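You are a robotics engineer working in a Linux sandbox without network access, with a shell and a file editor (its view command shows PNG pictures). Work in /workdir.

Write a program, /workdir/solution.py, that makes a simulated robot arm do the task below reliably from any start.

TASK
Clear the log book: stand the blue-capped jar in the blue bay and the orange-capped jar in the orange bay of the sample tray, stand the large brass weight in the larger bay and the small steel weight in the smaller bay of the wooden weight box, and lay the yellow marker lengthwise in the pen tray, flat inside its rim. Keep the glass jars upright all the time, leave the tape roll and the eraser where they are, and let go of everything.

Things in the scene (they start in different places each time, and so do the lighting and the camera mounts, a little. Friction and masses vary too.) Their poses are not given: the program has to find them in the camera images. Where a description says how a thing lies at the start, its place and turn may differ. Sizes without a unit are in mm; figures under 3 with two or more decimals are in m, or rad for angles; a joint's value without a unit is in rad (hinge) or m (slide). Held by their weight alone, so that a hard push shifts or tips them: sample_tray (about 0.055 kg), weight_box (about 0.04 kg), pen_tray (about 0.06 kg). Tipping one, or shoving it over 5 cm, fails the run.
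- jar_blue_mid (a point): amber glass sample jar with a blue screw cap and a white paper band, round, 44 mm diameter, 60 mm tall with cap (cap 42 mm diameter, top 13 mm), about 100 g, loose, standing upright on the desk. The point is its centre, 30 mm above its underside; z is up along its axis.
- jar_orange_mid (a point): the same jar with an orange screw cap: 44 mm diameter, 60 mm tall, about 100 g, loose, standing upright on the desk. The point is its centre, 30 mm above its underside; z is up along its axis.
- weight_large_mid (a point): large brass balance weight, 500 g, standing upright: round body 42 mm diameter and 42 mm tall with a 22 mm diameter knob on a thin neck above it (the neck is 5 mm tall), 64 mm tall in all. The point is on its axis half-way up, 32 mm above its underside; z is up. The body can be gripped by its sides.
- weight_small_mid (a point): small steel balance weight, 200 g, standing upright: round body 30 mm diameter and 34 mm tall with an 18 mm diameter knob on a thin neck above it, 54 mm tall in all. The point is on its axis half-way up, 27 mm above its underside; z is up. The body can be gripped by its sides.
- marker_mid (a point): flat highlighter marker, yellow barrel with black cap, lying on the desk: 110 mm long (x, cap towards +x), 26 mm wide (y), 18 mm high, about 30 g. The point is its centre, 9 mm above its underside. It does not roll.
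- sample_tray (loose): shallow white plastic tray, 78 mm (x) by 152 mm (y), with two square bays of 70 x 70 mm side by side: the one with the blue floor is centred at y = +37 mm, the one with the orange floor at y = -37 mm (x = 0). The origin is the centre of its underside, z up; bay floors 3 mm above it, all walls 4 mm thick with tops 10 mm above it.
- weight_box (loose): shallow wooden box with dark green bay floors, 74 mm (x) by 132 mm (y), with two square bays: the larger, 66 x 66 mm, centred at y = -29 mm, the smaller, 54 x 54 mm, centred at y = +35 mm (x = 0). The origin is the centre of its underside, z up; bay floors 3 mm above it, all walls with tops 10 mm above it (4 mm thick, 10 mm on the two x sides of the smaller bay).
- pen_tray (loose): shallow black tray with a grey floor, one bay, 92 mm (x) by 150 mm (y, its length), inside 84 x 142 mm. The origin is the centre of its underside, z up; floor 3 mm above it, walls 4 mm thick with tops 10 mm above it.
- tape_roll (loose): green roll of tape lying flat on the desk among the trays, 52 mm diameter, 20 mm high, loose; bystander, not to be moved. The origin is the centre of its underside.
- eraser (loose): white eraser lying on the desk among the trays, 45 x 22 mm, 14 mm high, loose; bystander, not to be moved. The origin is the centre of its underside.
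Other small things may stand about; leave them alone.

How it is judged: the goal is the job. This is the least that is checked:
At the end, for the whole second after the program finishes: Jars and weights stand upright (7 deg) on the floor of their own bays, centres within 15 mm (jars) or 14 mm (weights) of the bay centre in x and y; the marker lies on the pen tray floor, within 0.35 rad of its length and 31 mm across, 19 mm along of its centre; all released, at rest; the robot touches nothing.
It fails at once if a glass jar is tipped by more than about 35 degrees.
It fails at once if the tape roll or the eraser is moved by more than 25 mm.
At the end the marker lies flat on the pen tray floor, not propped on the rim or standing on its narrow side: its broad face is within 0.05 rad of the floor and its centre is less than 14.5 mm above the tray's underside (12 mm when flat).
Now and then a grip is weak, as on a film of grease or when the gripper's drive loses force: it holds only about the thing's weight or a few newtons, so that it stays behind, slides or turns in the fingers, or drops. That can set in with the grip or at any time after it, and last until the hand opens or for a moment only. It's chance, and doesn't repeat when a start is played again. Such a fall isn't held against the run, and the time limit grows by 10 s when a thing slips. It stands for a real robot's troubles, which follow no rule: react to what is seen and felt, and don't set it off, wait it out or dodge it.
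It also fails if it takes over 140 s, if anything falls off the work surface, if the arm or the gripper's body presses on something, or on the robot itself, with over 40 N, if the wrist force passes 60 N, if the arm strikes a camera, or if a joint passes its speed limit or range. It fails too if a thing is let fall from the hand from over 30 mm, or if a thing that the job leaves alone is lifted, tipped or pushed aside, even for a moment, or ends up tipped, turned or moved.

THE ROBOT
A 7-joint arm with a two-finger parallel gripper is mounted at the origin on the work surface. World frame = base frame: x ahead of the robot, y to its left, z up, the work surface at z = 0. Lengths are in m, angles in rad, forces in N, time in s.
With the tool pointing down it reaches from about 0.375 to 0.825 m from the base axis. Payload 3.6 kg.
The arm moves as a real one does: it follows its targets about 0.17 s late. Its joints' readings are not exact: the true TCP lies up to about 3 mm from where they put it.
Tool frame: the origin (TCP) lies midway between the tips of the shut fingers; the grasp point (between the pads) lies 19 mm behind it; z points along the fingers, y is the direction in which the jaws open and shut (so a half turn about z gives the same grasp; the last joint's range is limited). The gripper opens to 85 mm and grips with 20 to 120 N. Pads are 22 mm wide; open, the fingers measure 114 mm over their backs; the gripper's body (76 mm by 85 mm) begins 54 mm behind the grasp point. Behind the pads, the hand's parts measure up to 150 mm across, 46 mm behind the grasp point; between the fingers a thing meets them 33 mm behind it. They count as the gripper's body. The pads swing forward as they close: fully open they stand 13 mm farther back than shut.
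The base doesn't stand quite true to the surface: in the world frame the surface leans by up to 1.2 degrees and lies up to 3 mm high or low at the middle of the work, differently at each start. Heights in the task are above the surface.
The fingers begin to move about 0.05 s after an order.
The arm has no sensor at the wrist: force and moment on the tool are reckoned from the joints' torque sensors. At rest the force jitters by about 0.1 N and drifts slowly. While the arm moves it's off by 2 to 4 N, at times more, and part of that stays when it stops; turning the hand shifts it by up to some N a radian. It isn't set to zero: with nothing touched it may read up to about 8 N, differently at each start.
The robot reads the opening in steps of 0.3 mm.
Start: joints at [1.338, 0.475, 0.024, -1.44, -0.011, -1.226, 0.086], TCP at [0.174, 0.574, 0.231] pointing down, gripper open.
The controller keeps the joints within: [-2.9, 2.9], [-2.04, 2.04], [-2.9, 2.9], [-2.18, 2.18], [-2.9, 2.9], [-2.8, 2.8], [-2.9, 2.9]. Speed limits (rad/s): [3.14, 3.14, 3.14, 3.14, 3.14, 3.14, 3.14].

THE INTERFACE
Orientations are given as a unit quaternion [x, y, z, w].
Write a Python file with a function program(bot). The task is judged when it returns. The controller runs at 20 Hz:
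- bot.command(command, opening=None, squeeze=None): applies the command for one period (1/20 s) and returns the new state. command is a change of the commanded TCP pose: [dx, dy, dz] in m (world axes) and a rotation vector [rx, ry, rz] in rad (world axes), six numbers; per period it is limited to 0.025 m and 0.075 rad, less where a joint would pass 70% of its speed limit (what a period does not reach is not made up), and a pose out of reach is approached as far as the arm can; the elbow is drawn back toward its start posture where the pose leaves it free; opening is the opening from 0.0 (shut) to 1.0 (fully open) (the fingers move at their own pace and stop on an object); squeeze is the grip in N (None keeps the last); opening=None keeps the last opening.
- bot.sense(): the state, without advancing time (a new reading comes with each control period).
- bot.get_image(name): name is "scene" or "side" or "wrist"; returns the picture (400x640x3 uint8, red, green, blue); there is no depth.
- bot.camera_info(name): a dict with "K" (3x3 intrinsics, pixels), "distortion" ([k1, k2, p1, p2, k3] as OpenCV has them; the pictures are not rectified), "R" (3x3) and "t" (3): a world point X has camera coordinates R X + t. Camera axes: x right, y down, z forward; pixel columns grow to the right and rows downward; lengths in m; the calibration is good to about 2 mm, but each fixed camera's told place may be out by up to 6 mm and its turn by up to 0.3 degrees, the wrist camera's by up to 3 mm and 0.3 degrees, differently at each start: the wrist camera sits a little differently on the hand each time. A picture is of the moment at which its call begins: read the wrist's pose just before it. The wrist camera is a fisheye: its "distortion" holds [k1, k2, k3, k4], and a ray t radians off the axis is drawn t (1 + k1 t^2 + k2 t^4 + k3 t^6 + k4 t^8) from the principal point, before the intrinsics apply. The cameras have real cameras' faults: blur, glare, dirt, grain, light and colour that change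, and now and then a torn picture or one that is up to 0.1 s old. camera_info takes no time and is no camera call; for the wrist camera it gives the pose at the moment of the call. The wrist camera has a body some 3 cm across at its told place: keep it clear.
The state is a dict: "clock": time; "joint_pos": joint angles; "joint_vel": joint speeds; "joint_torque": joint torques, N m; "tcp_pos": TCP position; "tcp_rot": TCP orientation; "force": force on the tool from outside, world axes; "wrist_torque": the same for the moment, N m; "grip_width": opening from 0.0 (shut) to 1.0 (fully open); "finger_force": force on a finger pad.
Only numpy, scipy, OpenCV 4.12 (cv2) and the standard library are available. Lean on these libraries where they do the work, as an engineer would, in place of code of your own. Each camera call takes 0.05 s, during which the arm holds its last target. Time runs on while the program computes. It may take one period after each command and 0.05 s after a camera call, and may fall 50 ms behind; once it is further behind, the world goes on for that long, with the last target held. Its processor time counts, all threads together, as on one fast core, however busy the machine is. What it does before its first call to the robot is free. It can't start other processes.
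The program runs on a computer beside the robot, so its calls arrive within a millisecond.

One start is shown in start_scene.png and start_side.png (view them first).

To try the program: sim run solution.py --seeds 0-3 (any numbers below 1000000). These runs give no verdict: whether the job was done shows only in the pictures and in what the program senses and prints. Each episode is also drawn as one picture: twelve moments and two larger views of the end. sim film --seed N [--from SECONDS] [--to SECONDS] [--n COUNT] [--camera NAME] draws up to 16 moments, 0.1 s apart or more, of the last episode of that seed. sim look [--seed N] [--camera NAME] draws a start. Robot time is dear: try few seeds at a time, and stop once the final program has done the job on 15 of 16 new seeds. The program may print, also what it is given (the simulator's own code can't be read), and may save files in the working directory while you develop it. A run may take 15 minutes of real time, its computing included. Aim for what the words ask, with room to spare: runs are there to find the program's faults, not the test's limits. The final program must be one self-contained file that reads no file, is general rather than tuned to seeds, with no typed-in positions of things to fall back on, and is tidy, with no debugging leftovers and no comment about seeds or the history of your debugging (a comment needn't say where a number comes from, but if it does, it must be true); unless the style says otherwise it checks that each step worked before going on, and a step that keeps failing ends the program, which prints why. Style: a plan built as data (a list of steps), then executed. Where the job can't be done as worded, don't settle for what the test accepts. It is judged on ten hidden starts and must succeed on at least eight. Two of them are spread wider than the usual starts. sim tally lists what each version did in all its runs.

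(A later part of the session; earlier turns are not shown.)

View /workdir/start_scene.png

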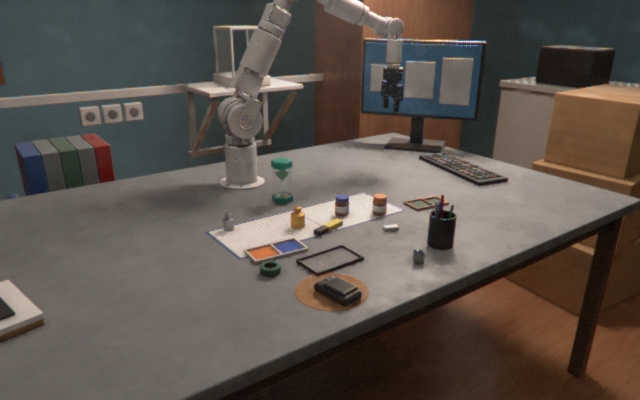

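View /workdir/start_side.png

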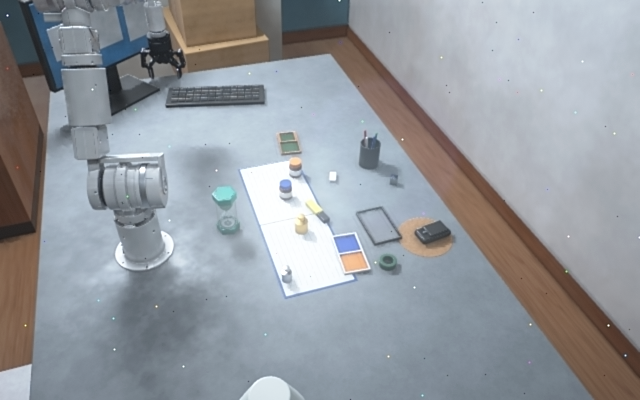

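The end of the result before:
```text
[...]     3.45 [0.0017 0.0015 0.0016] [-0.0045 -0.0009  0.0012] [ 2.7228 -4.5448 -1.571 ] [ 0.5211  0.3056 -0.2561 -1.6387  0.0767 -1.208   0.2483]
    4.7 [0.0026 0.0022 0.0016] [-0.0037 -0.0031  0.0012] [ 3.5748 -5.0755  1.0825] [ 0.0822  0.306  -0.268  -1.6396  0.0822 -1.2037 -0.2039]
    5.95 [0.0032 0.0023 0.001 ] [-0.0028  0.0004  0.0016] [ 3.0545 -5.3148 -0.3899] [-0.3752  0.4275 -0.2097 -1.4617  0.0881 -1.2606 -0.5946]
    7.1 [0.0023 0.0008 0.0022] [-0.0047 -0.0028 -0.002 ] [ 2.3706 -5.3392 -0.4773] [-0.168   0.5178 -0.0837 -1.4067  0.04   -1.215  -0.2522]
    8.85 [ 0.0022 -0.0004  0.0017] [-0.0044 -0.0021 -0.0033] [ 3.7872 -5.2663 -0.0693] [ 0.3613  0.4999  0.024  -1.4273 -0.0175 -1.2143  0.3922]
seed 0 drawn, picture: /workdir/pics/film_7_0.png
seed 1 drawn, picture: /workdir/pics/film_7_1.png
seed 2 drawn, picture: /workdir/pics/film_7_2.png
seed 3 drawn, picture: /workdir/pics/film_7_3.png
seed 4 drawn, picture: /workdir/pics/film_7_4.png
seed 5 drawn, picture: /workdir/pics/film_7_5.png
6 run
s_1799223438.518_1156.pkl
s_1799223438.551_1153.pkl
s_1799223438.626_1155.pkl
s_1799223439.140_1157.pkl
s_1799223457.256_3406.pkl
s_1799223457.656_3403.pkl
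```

```bash
cd /workdir; cat > mont.py <<'E'
import pickle,glob,cv2,numpy as np
for i,f in enumerate(sorted(glob.glob('data/s_*.pkl'))):
    out,log=pickle.load(open(f,'rb'))
    ims=[o[2] for o in out]; ims=ims[:2]+ims[4:]
    m=np.vstack([np.hstack(ims[j:j+2]) for j in range(0,8,2)])
    cv2.imwrite(f'pics/m{i}.png',m[...,::-1])
E
python3 mont.py
```

View /workdir/pics/m0.png

View /workdir/pics/m1.png

View /workdir/pics/m2.png

View /workdir/pics/m3.png

View /workdir/pics/m4.png

View /workdir/pics/m5.png

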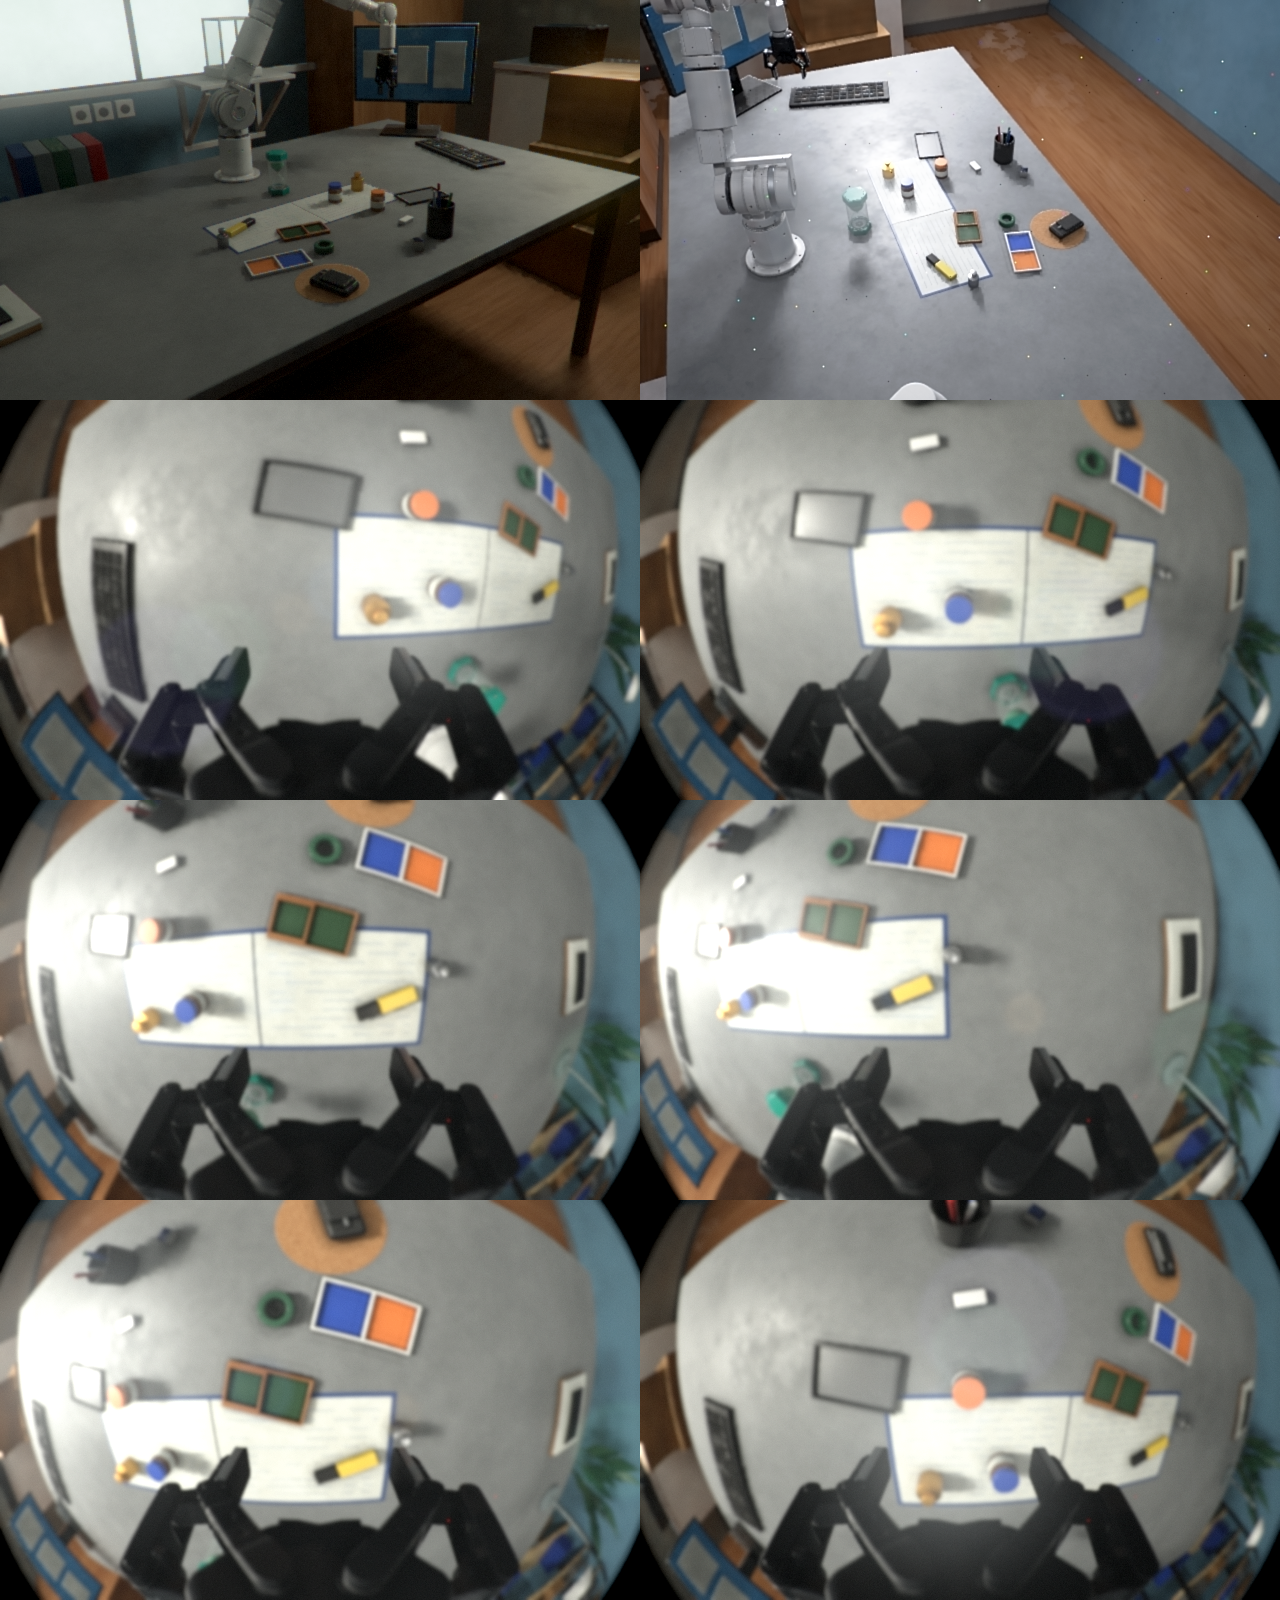

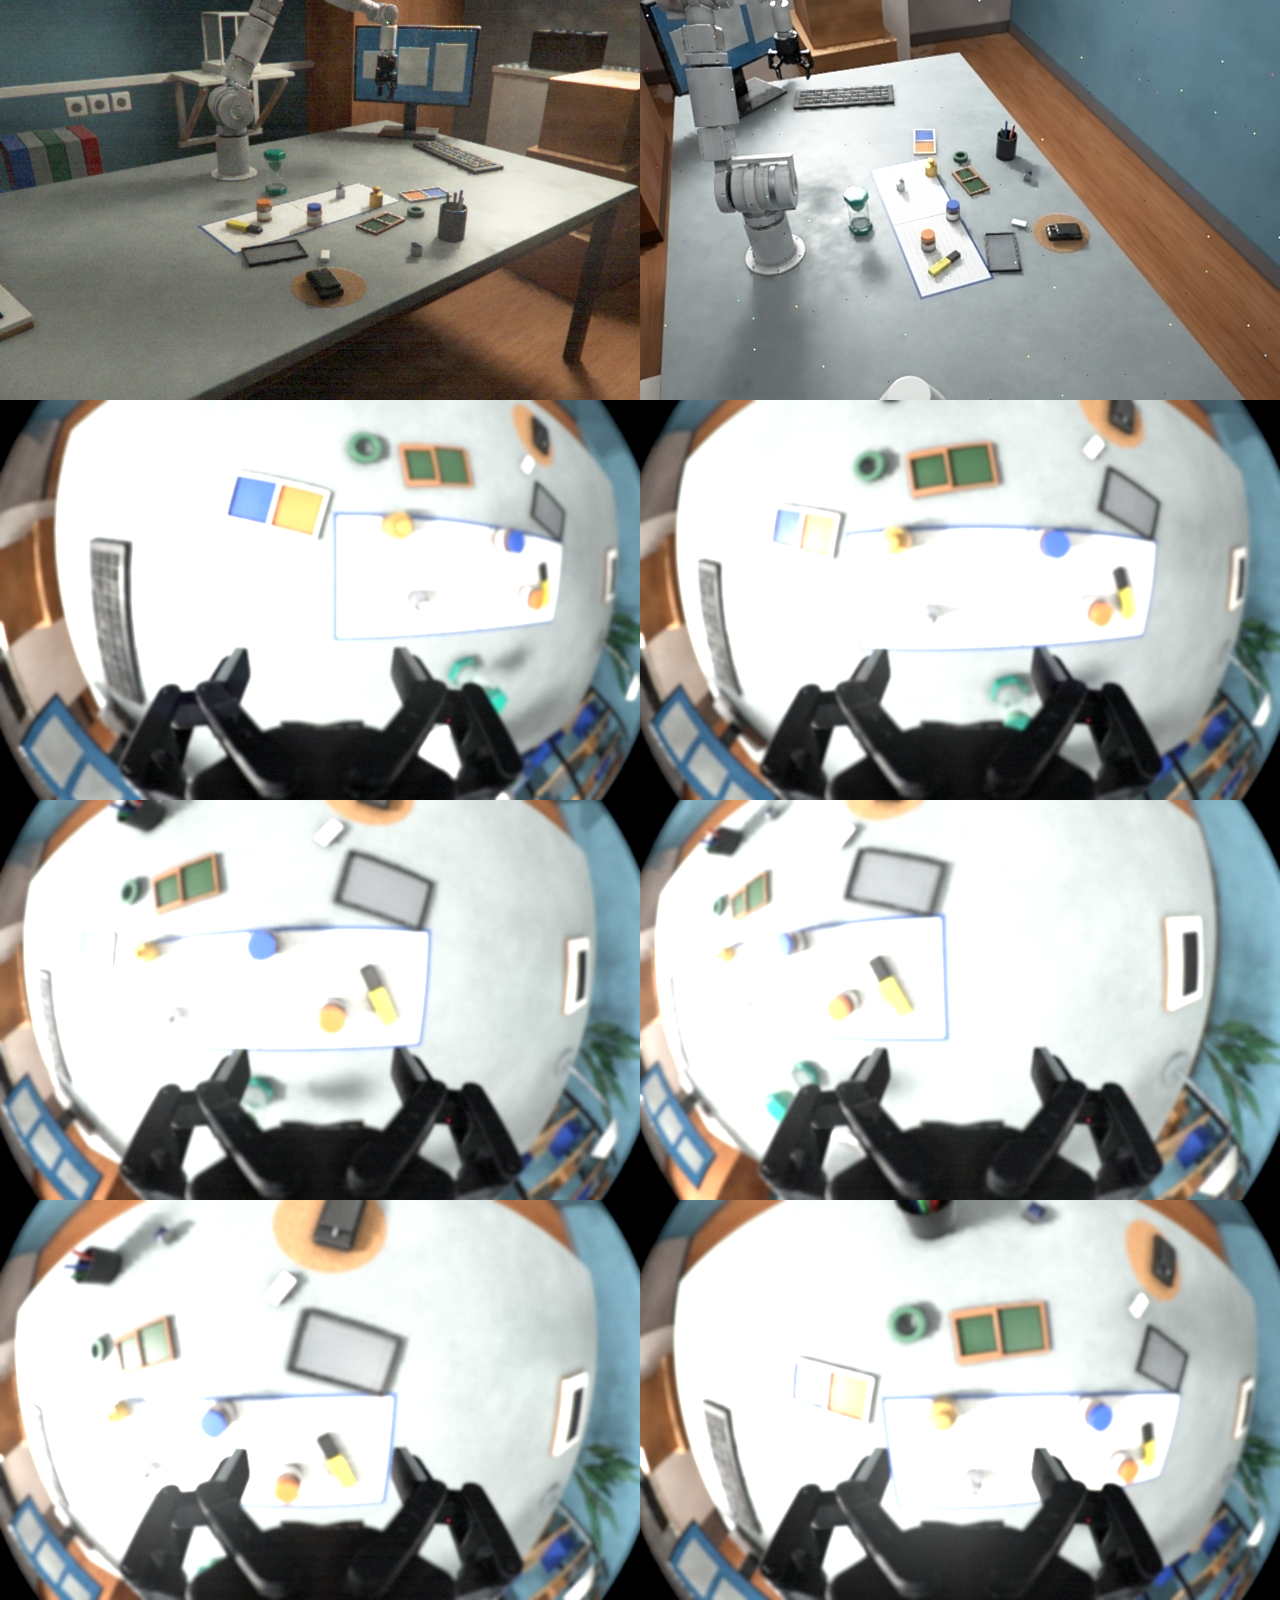

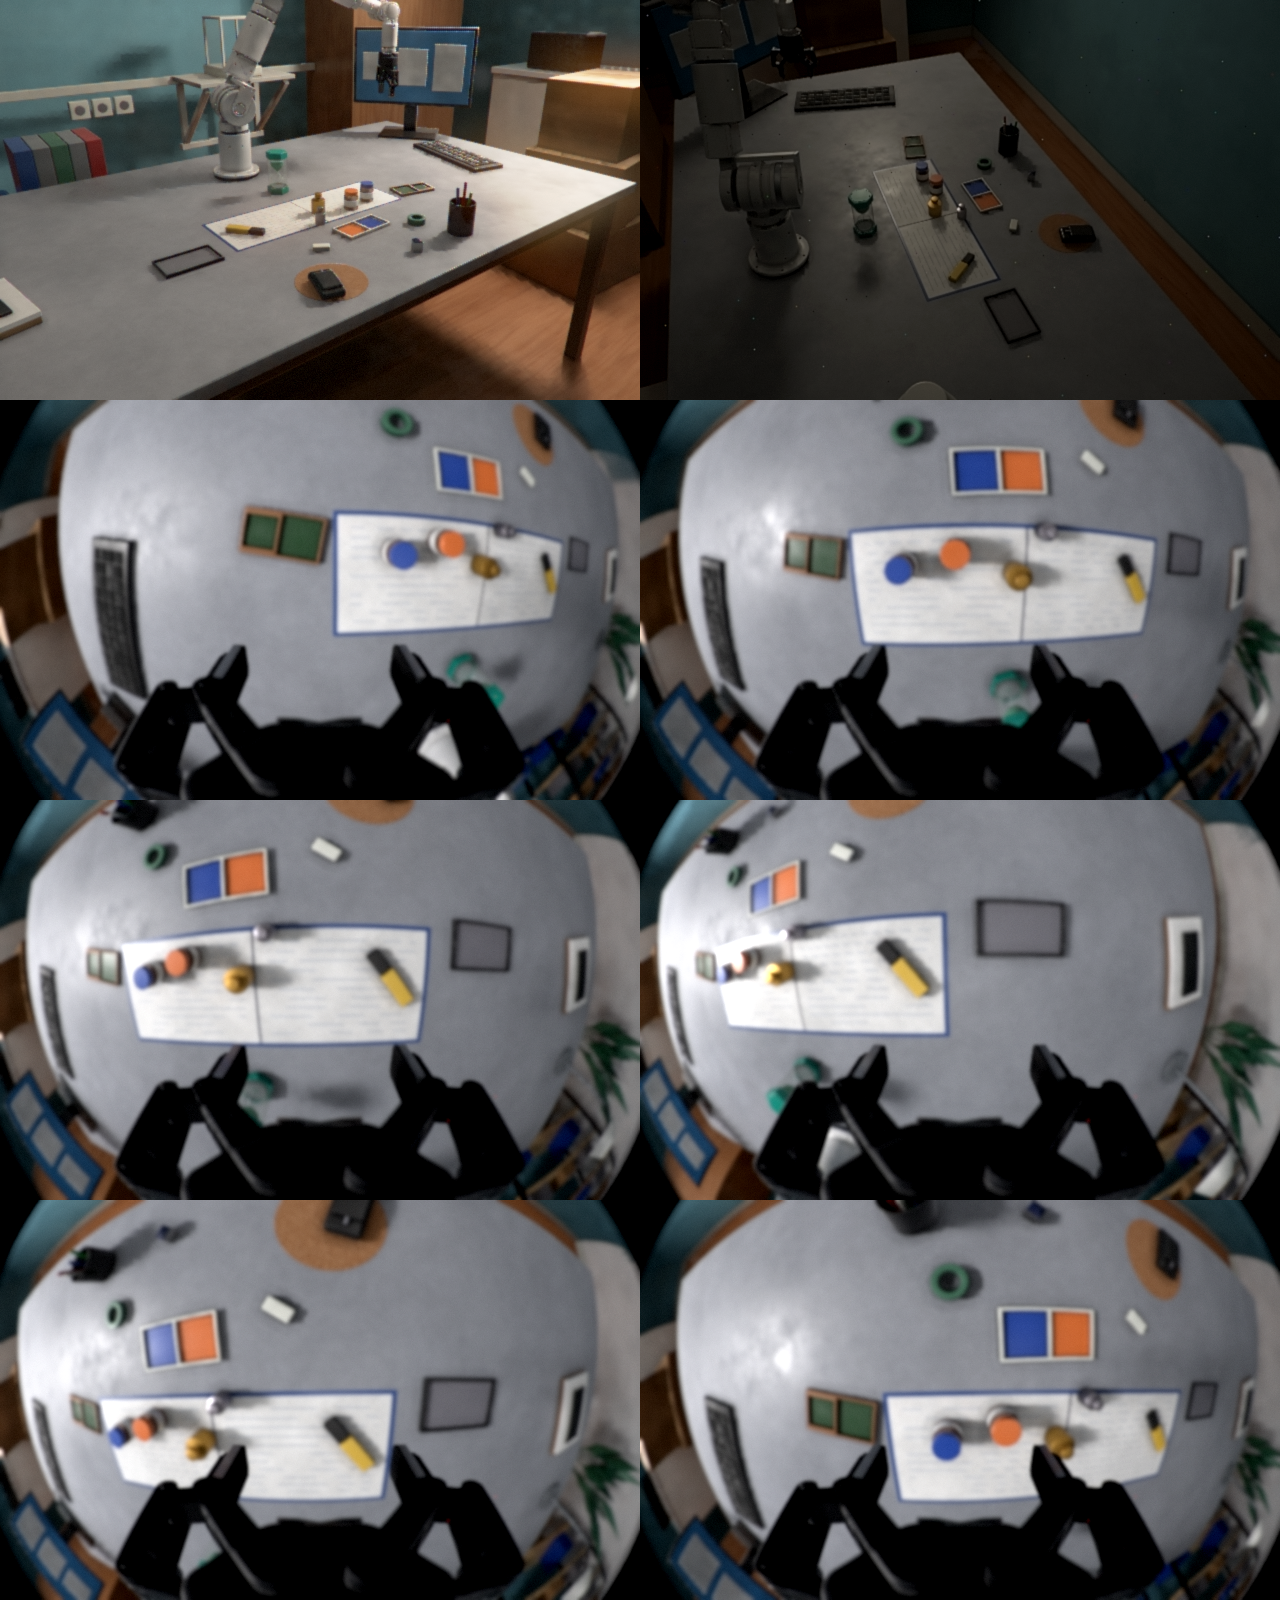

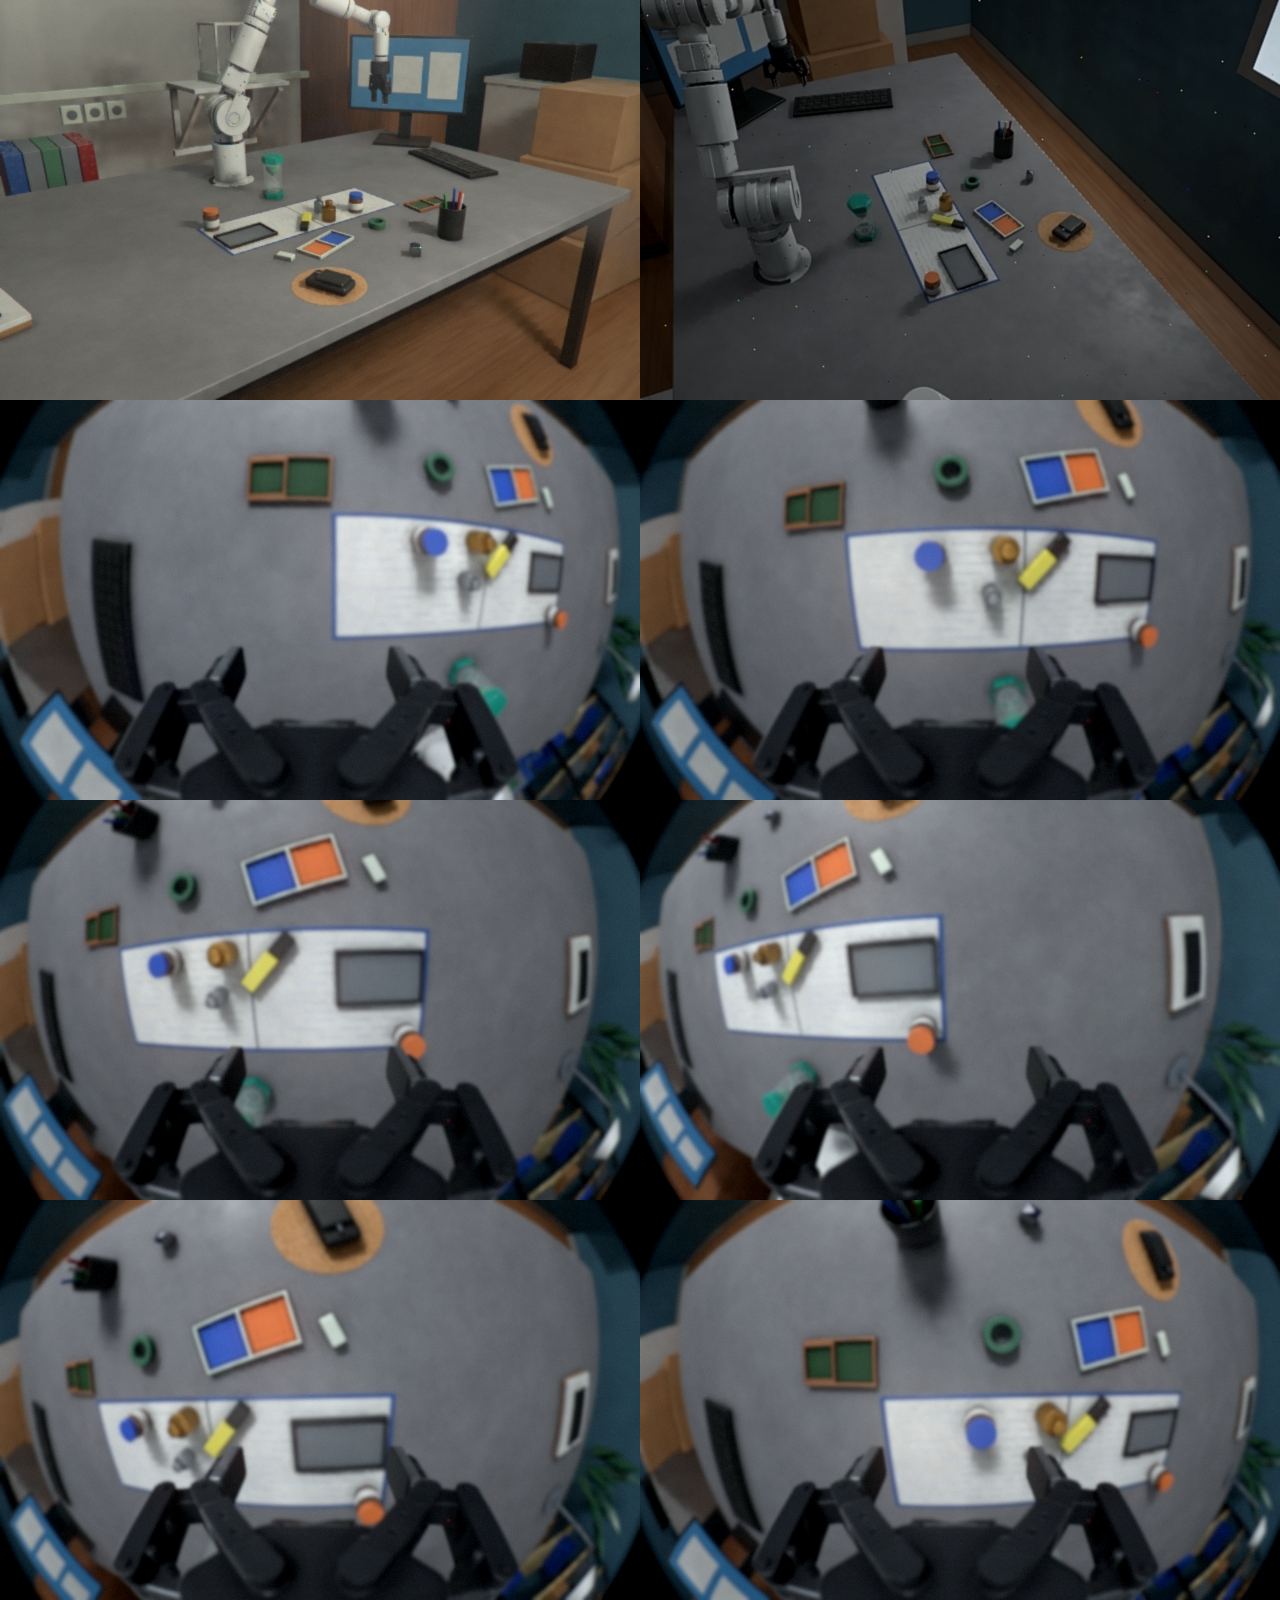

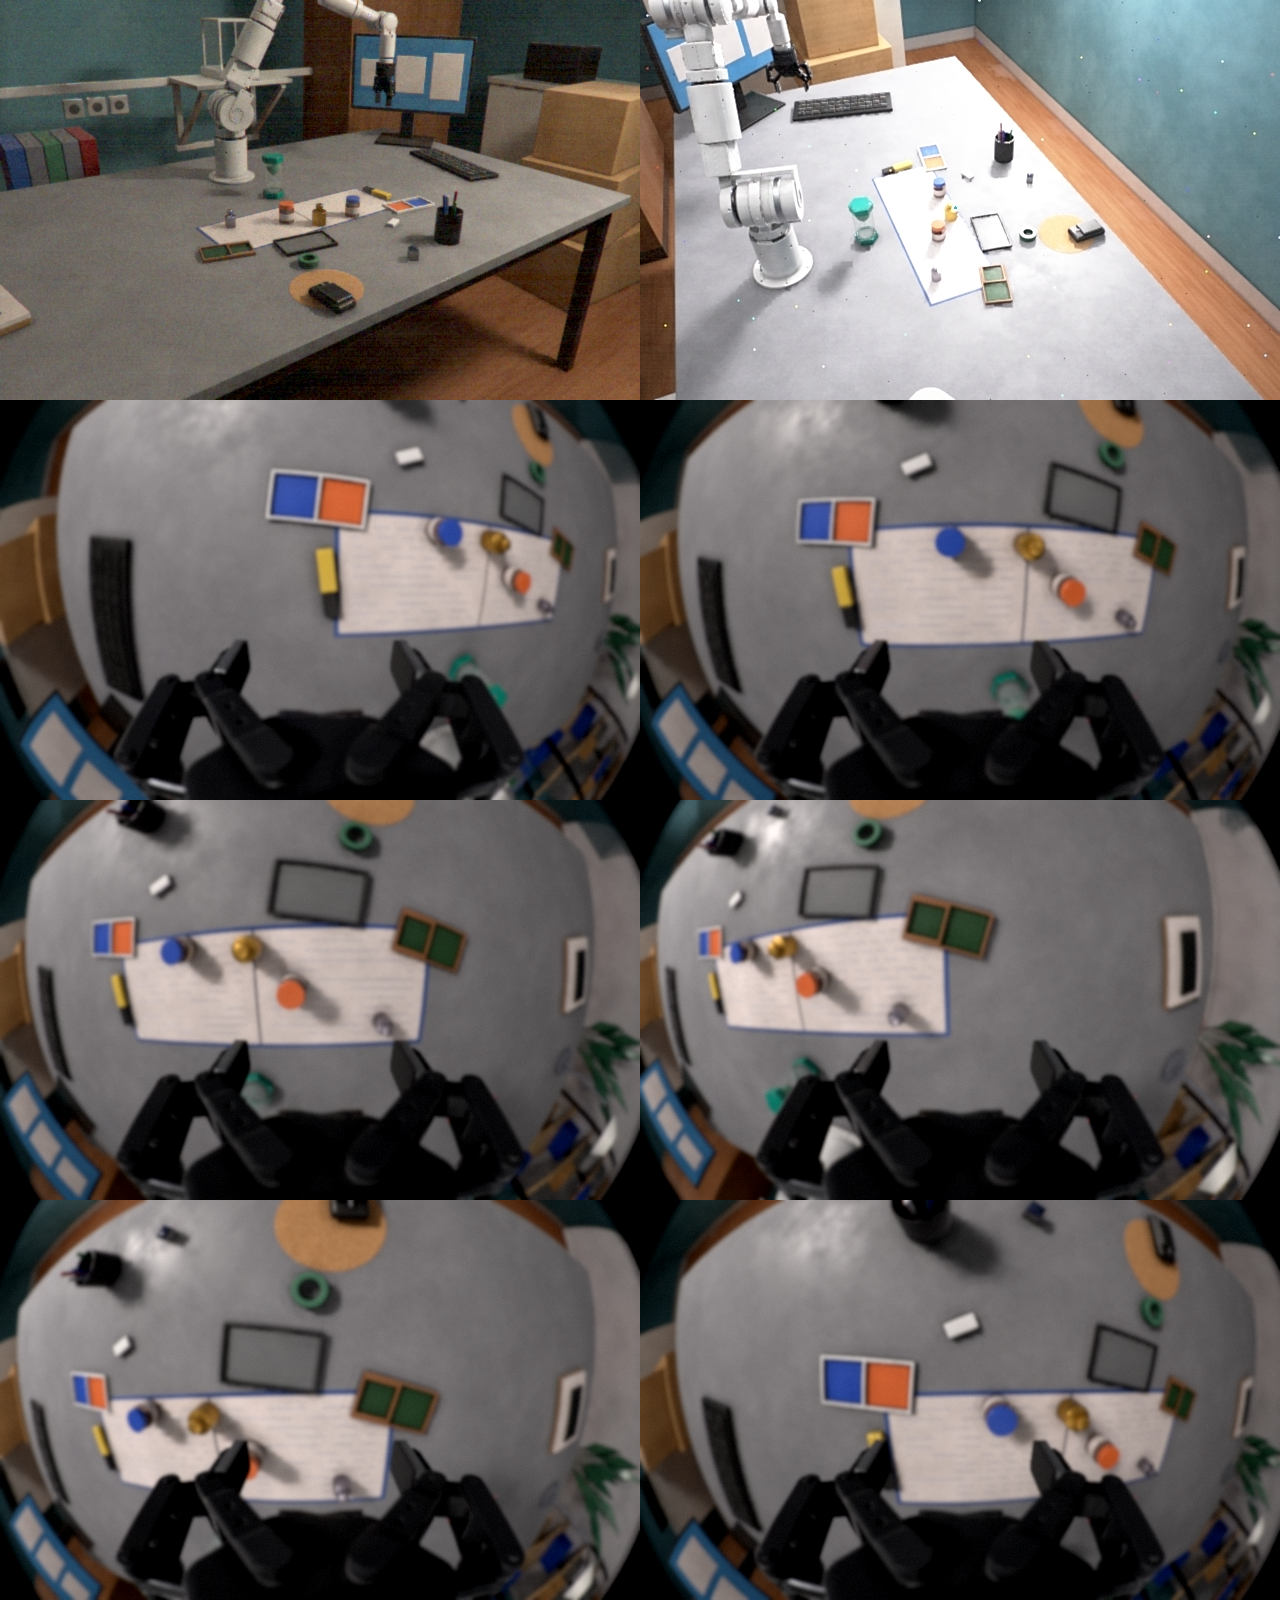

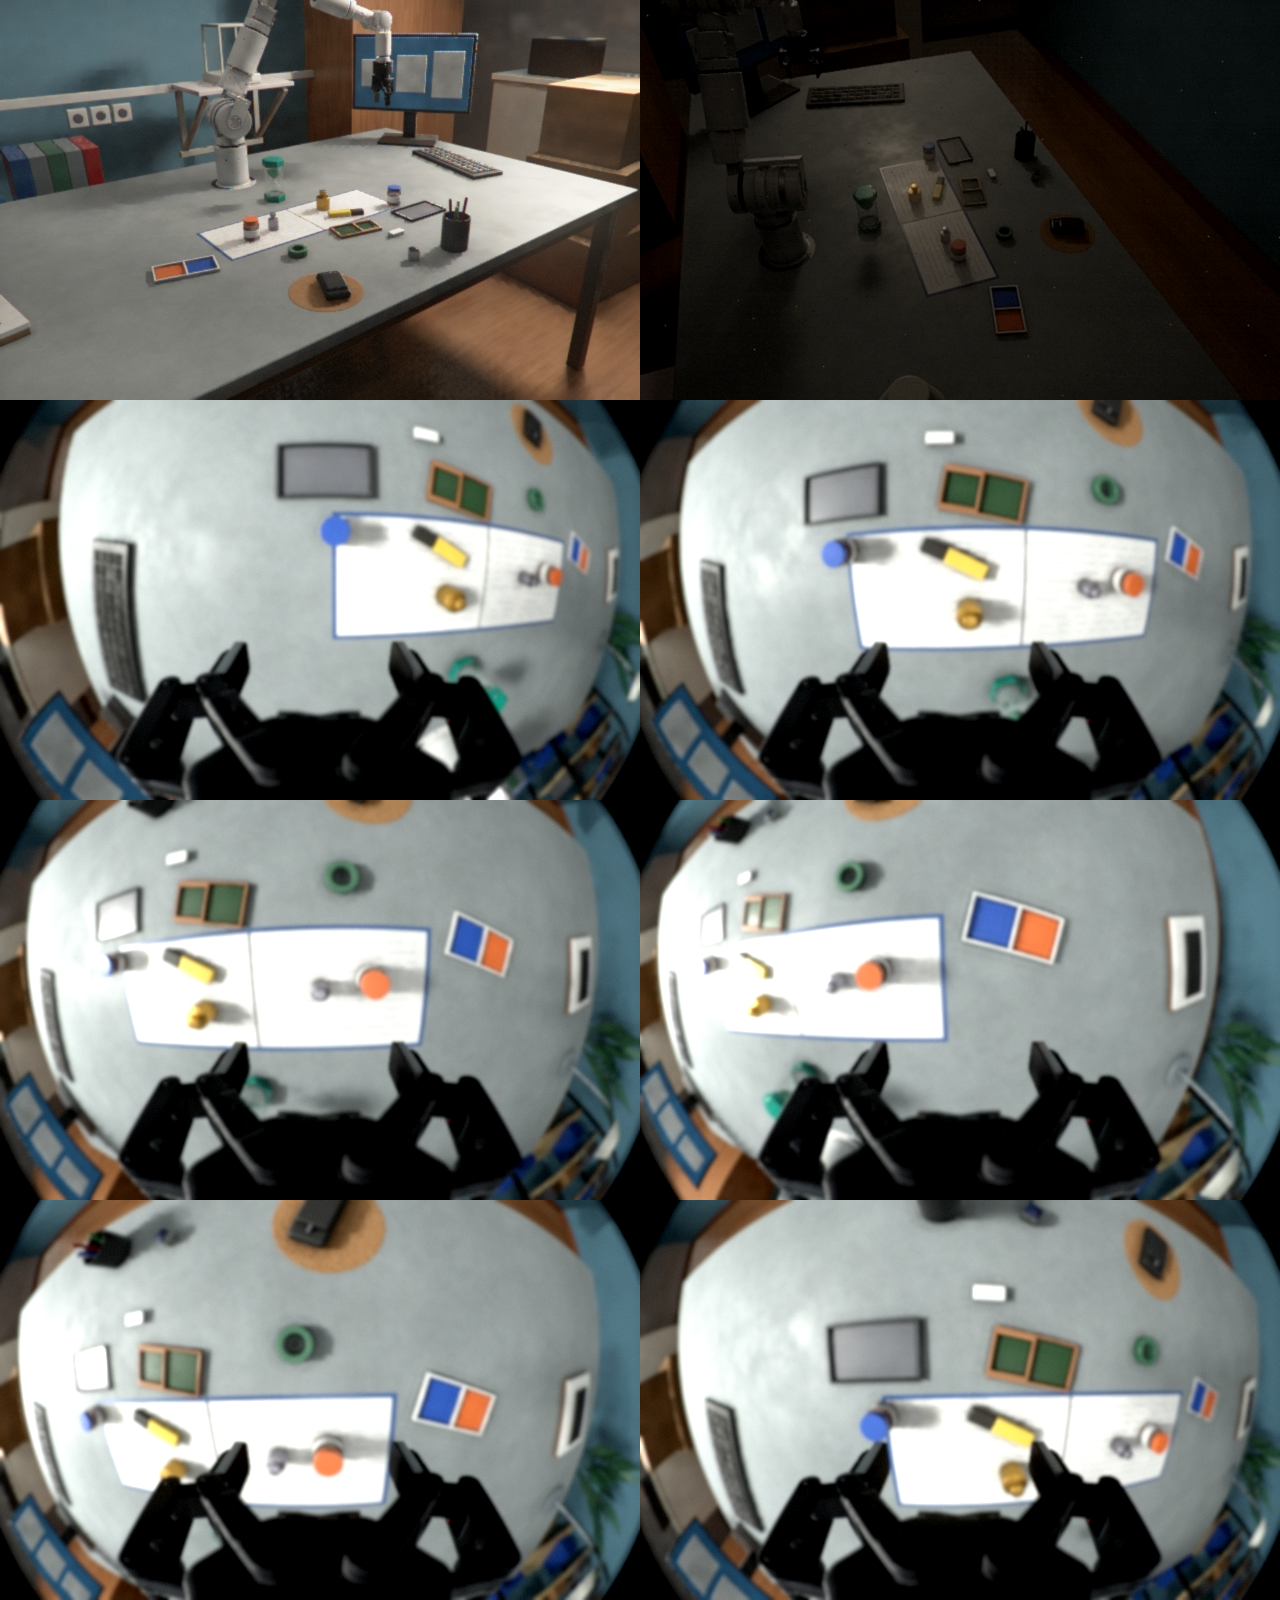

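```bash
cd /workdir; cat > z.py <<'E'
import pickle,glob,cv2,numpy as np
fs=sorted(glob.glob('data/s_*.pkl'))
pts=[[(2,440,170),(5,312,155),(2,375,210),(2,440,170)],[(0,420,200),(1,293,212),(0,398,124),(1,258,138)],[(1,405,130),(2,262,132),(1,378,176),(2,236,180)],[(1,352,196),(2,217,198),(1,365,150),(2,222,154)],[(2,384,222),(3,258,214),(1,390,145),(2,246,148)],[(2,320,190),(4,277,260),(1,328,212),(0,450,198)]]
pts[0][2]=(0,375,210);pts[0][1]=(3,312,155);pts[0][3]=(1,246,222)
rows=[]
for f,pp in zip(fs,pts):
    out,log=pickle.load(open(f,'rb'))
    rows.append(np.vstack([cv2.resize(out[4+k][2][v-30:v+30,u-30:u+30],None,fx=4,fy=4,interpolation=cv2.INTER_CUBIC) for k,u,v in pp]))
cv2.imwrite('pics/z.png',np.hstack(rows)[...,::-1])
out,log=pickle.load(open(fs[0],'rb'))
np.set_printoptions(precision=4,suppress=True,linewidth=200)
for s in log[30:90]: print(s['clock'],s['tcp_pos'],s['force'])
E
python3 z.py
```

View /workdir/pics/z.png

```text
1.75 [0.4535 0.3242 0.2637] [-3.4712 -1.8791 -4.9304]
1.8 [0.4573 0.3212 0.2641] [-3.6829 -1.3408 -4.6833]
1.85 [0.4596 0.3193 0.2643] [-2.9411 -1.9346 -5.3776]
1.9 [0.4605 0.3192 0.2642] [-3.2895 -1.3051 -4.9091]
1.95 [0.4608 0.3195 0.2641] [-3.3104 -1.282  -4.8519]
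2.0 [0.4611 0.3197 0.2638] [-3.021  -1.3986 -4.6455]
2.05 [0.4612 0.3201 0.2635] [-2.7261 -2.1479 -4.4491]
2.1 [0.4613 0.3206 0.2632] [-2.8113 -2.3928 -4.4995]
2.15 [0.4613 0.3212 0.263 ] [-2.7741 -2.6871 -4.1975]
2.2 [0.4613 0.3218 0.2627] [-2.7412 -3.021  -3.8811]
2.3 [0.461  0.3231 0.2628] [-2.6707 -2.856  -3.8876]
2.35 [0.4606 0.3235 0.2632] [-2.0591 -2.5162 -3.7138]
2.4 [0.4595 0.3231 0.2632] [-2.3753 -0.0961 -3.4325]
2.45 [0.4601 0.3185 0.2632] [-2.3751  0.882  -4.5527]
2.5 [0.4612 0.3103 0.2633] [-2.0708  0.7531 -5.3962]
2.55 [0.4624 0.2996 0.2633] [-2.6911  1.922  -5.2757]
2.6 [0.464  0.2859 0.2634] [-2.1515  1.0902 -3.3874]
2.65 [0.4661 0.269  0.2636] [-1.4463  0.6181 -3.7484]
2.7 [0.4684 0.25   0.2639] [-1.5323 -0.3195 -2.1392]
2.75 [0.4708 0.2296 0.2641] [-0.5833  1.5178 -3.2212]
2.8 [0.4731 0.2087 0.2642] [-1.4659 -0.068  -3.631 ]
2.85 [0.4753 0.1882 0.2643] [-2.8886 -0.2373 -4.624 ]
2.9 [0.4774 0.1684 0.2644] [-2.1471  0.7833 -4.9177]
2.95 [0.4795 0.1493 0.2644] [-1.911  -0.1802 -4.9091]
3.0 [0.481  0.132  0.2646] [-1.149  -2.3753 -3.6137]
3.05 [0.4805 0.1205 0.2648] [-3.2152 -3.2062 -3.6657]
3.1 [0.4809 0.1146 0.2646] [-1.3767 -2.7616 -3.6784]
3.15 [0.4811 0.1124 0.2643] [-1.0294 -0.8408 -3.449 ]
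3.2 [0.4812 0.1107 0.2642] [-1.4123 -1.0768 -3.2218]
3.25 [0.4813 0.1098 0.2641] [-1.1913 -1.3022 -3.1033]
3.3 [0.4813 0.1099 0.264 ] [-1.1056 -1.1738 -2.965 ]
3.35 [0.4813 0.1102 0.2639] [-0.7517 -1.5016 -2.8484]
3.4 [0.4812 0.1105 0.2639] [-0.4747 -1.6863 -2.9787]
3.45 [0.4811 0.1111 0.2639] [-0.6208 -2.1475 -3.0824]
3.55 [0.4808 0.1129 0.2639] [-0.3912 -3.6349 -2.6755]
3.6 [0.4805 0.1139 0.2638] [-0.5118 -2.3588 -2.1367]
3.65 [0.4809 0.1123 0.2637] [-0.7245 -1.6361 -2.5639]
3.7 [0.4819 0.1076 0.2637] [-1.2007 -0.1084 -2.6365]
3.75 [0.482  0.0998 0.2637] [-2.4905  0.5999 -2.4529]
3.8 [0.4823 0.089  0.2636] [-1.8839  1.8139 -1.8249]
3.85 [0.4827 0.0743 0.2637] [-1.635   1.7717 -1.9295]
3.9 [0.4832 0.0563 0.2638] [-1.4632  0.9399 -2.7623]
3.95 [0.4837 0.0361 0.264 ] [-1.6984  0.5423 -3.1945]
4.0 [0.484  0.0148 0.264 ] [-0.4276  0.3376 -3.8446]
4.05 [ 0.4837 -0.007   0.2644] [ 0.4886 -1.2363 -3.6562]
4.1 [ 0.4825 -0.0286  0.2644] [-0.3316 -1.0344 -3.5034]
4.15 [ 0.4809 -0.0491  0.2643] [-2.3783 -1.3822 -3.941 ]
4.2 [ 0.4803 -0.069   0.2644] [-2.9271  0.7187 -2.323 ]
4.25 [ 0.48   -0.0869  0.2647] [-0.9109 -1.2619 -3.2256]
4.3 [ 0.4797 -0.0987  0.2649] [-0.4331 -1.7285 -3.2207]
4.35 [ 0.4797 -0.1049  0.2647] [-0.0502 -1.5631 -3.3197]
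4.4 [ 0.4797 -0.1082  0.2646] [ 1.0392 -0.1644 -2.637 ]
4.45 [ 0.4798 -0.11    0.2646] [ 0.5354  0.4257 -2.3442]
4.5 [ 0.4802 -0.1103  0.2645] [ 0.3257  0.9194 -2.4169]
4.55 [ 0.4806 -0.1099  0.2643] [ 0.1049  0.3254 -1.8427]
4.6 [ 0.4809 -0.1096  0.2641] [ 0.0883  0.0235 -1.7363]
4.65 [ 0.4812 -0.109   0.264 ] [-0.0421 -0.7673 -1.8289]
4.7 [ 0.4816 -0.1082  0.2638] [-0.0633 -1.6065 -1.7137]
4.8 [ 0.4826 -0.1058  0.2635] [ 0.4144 -1.2506 -2.5545]
4.85 [ 0.4827 -0.1062  0.2633] [ 0.5049 -1.2134 -2.7055]
```

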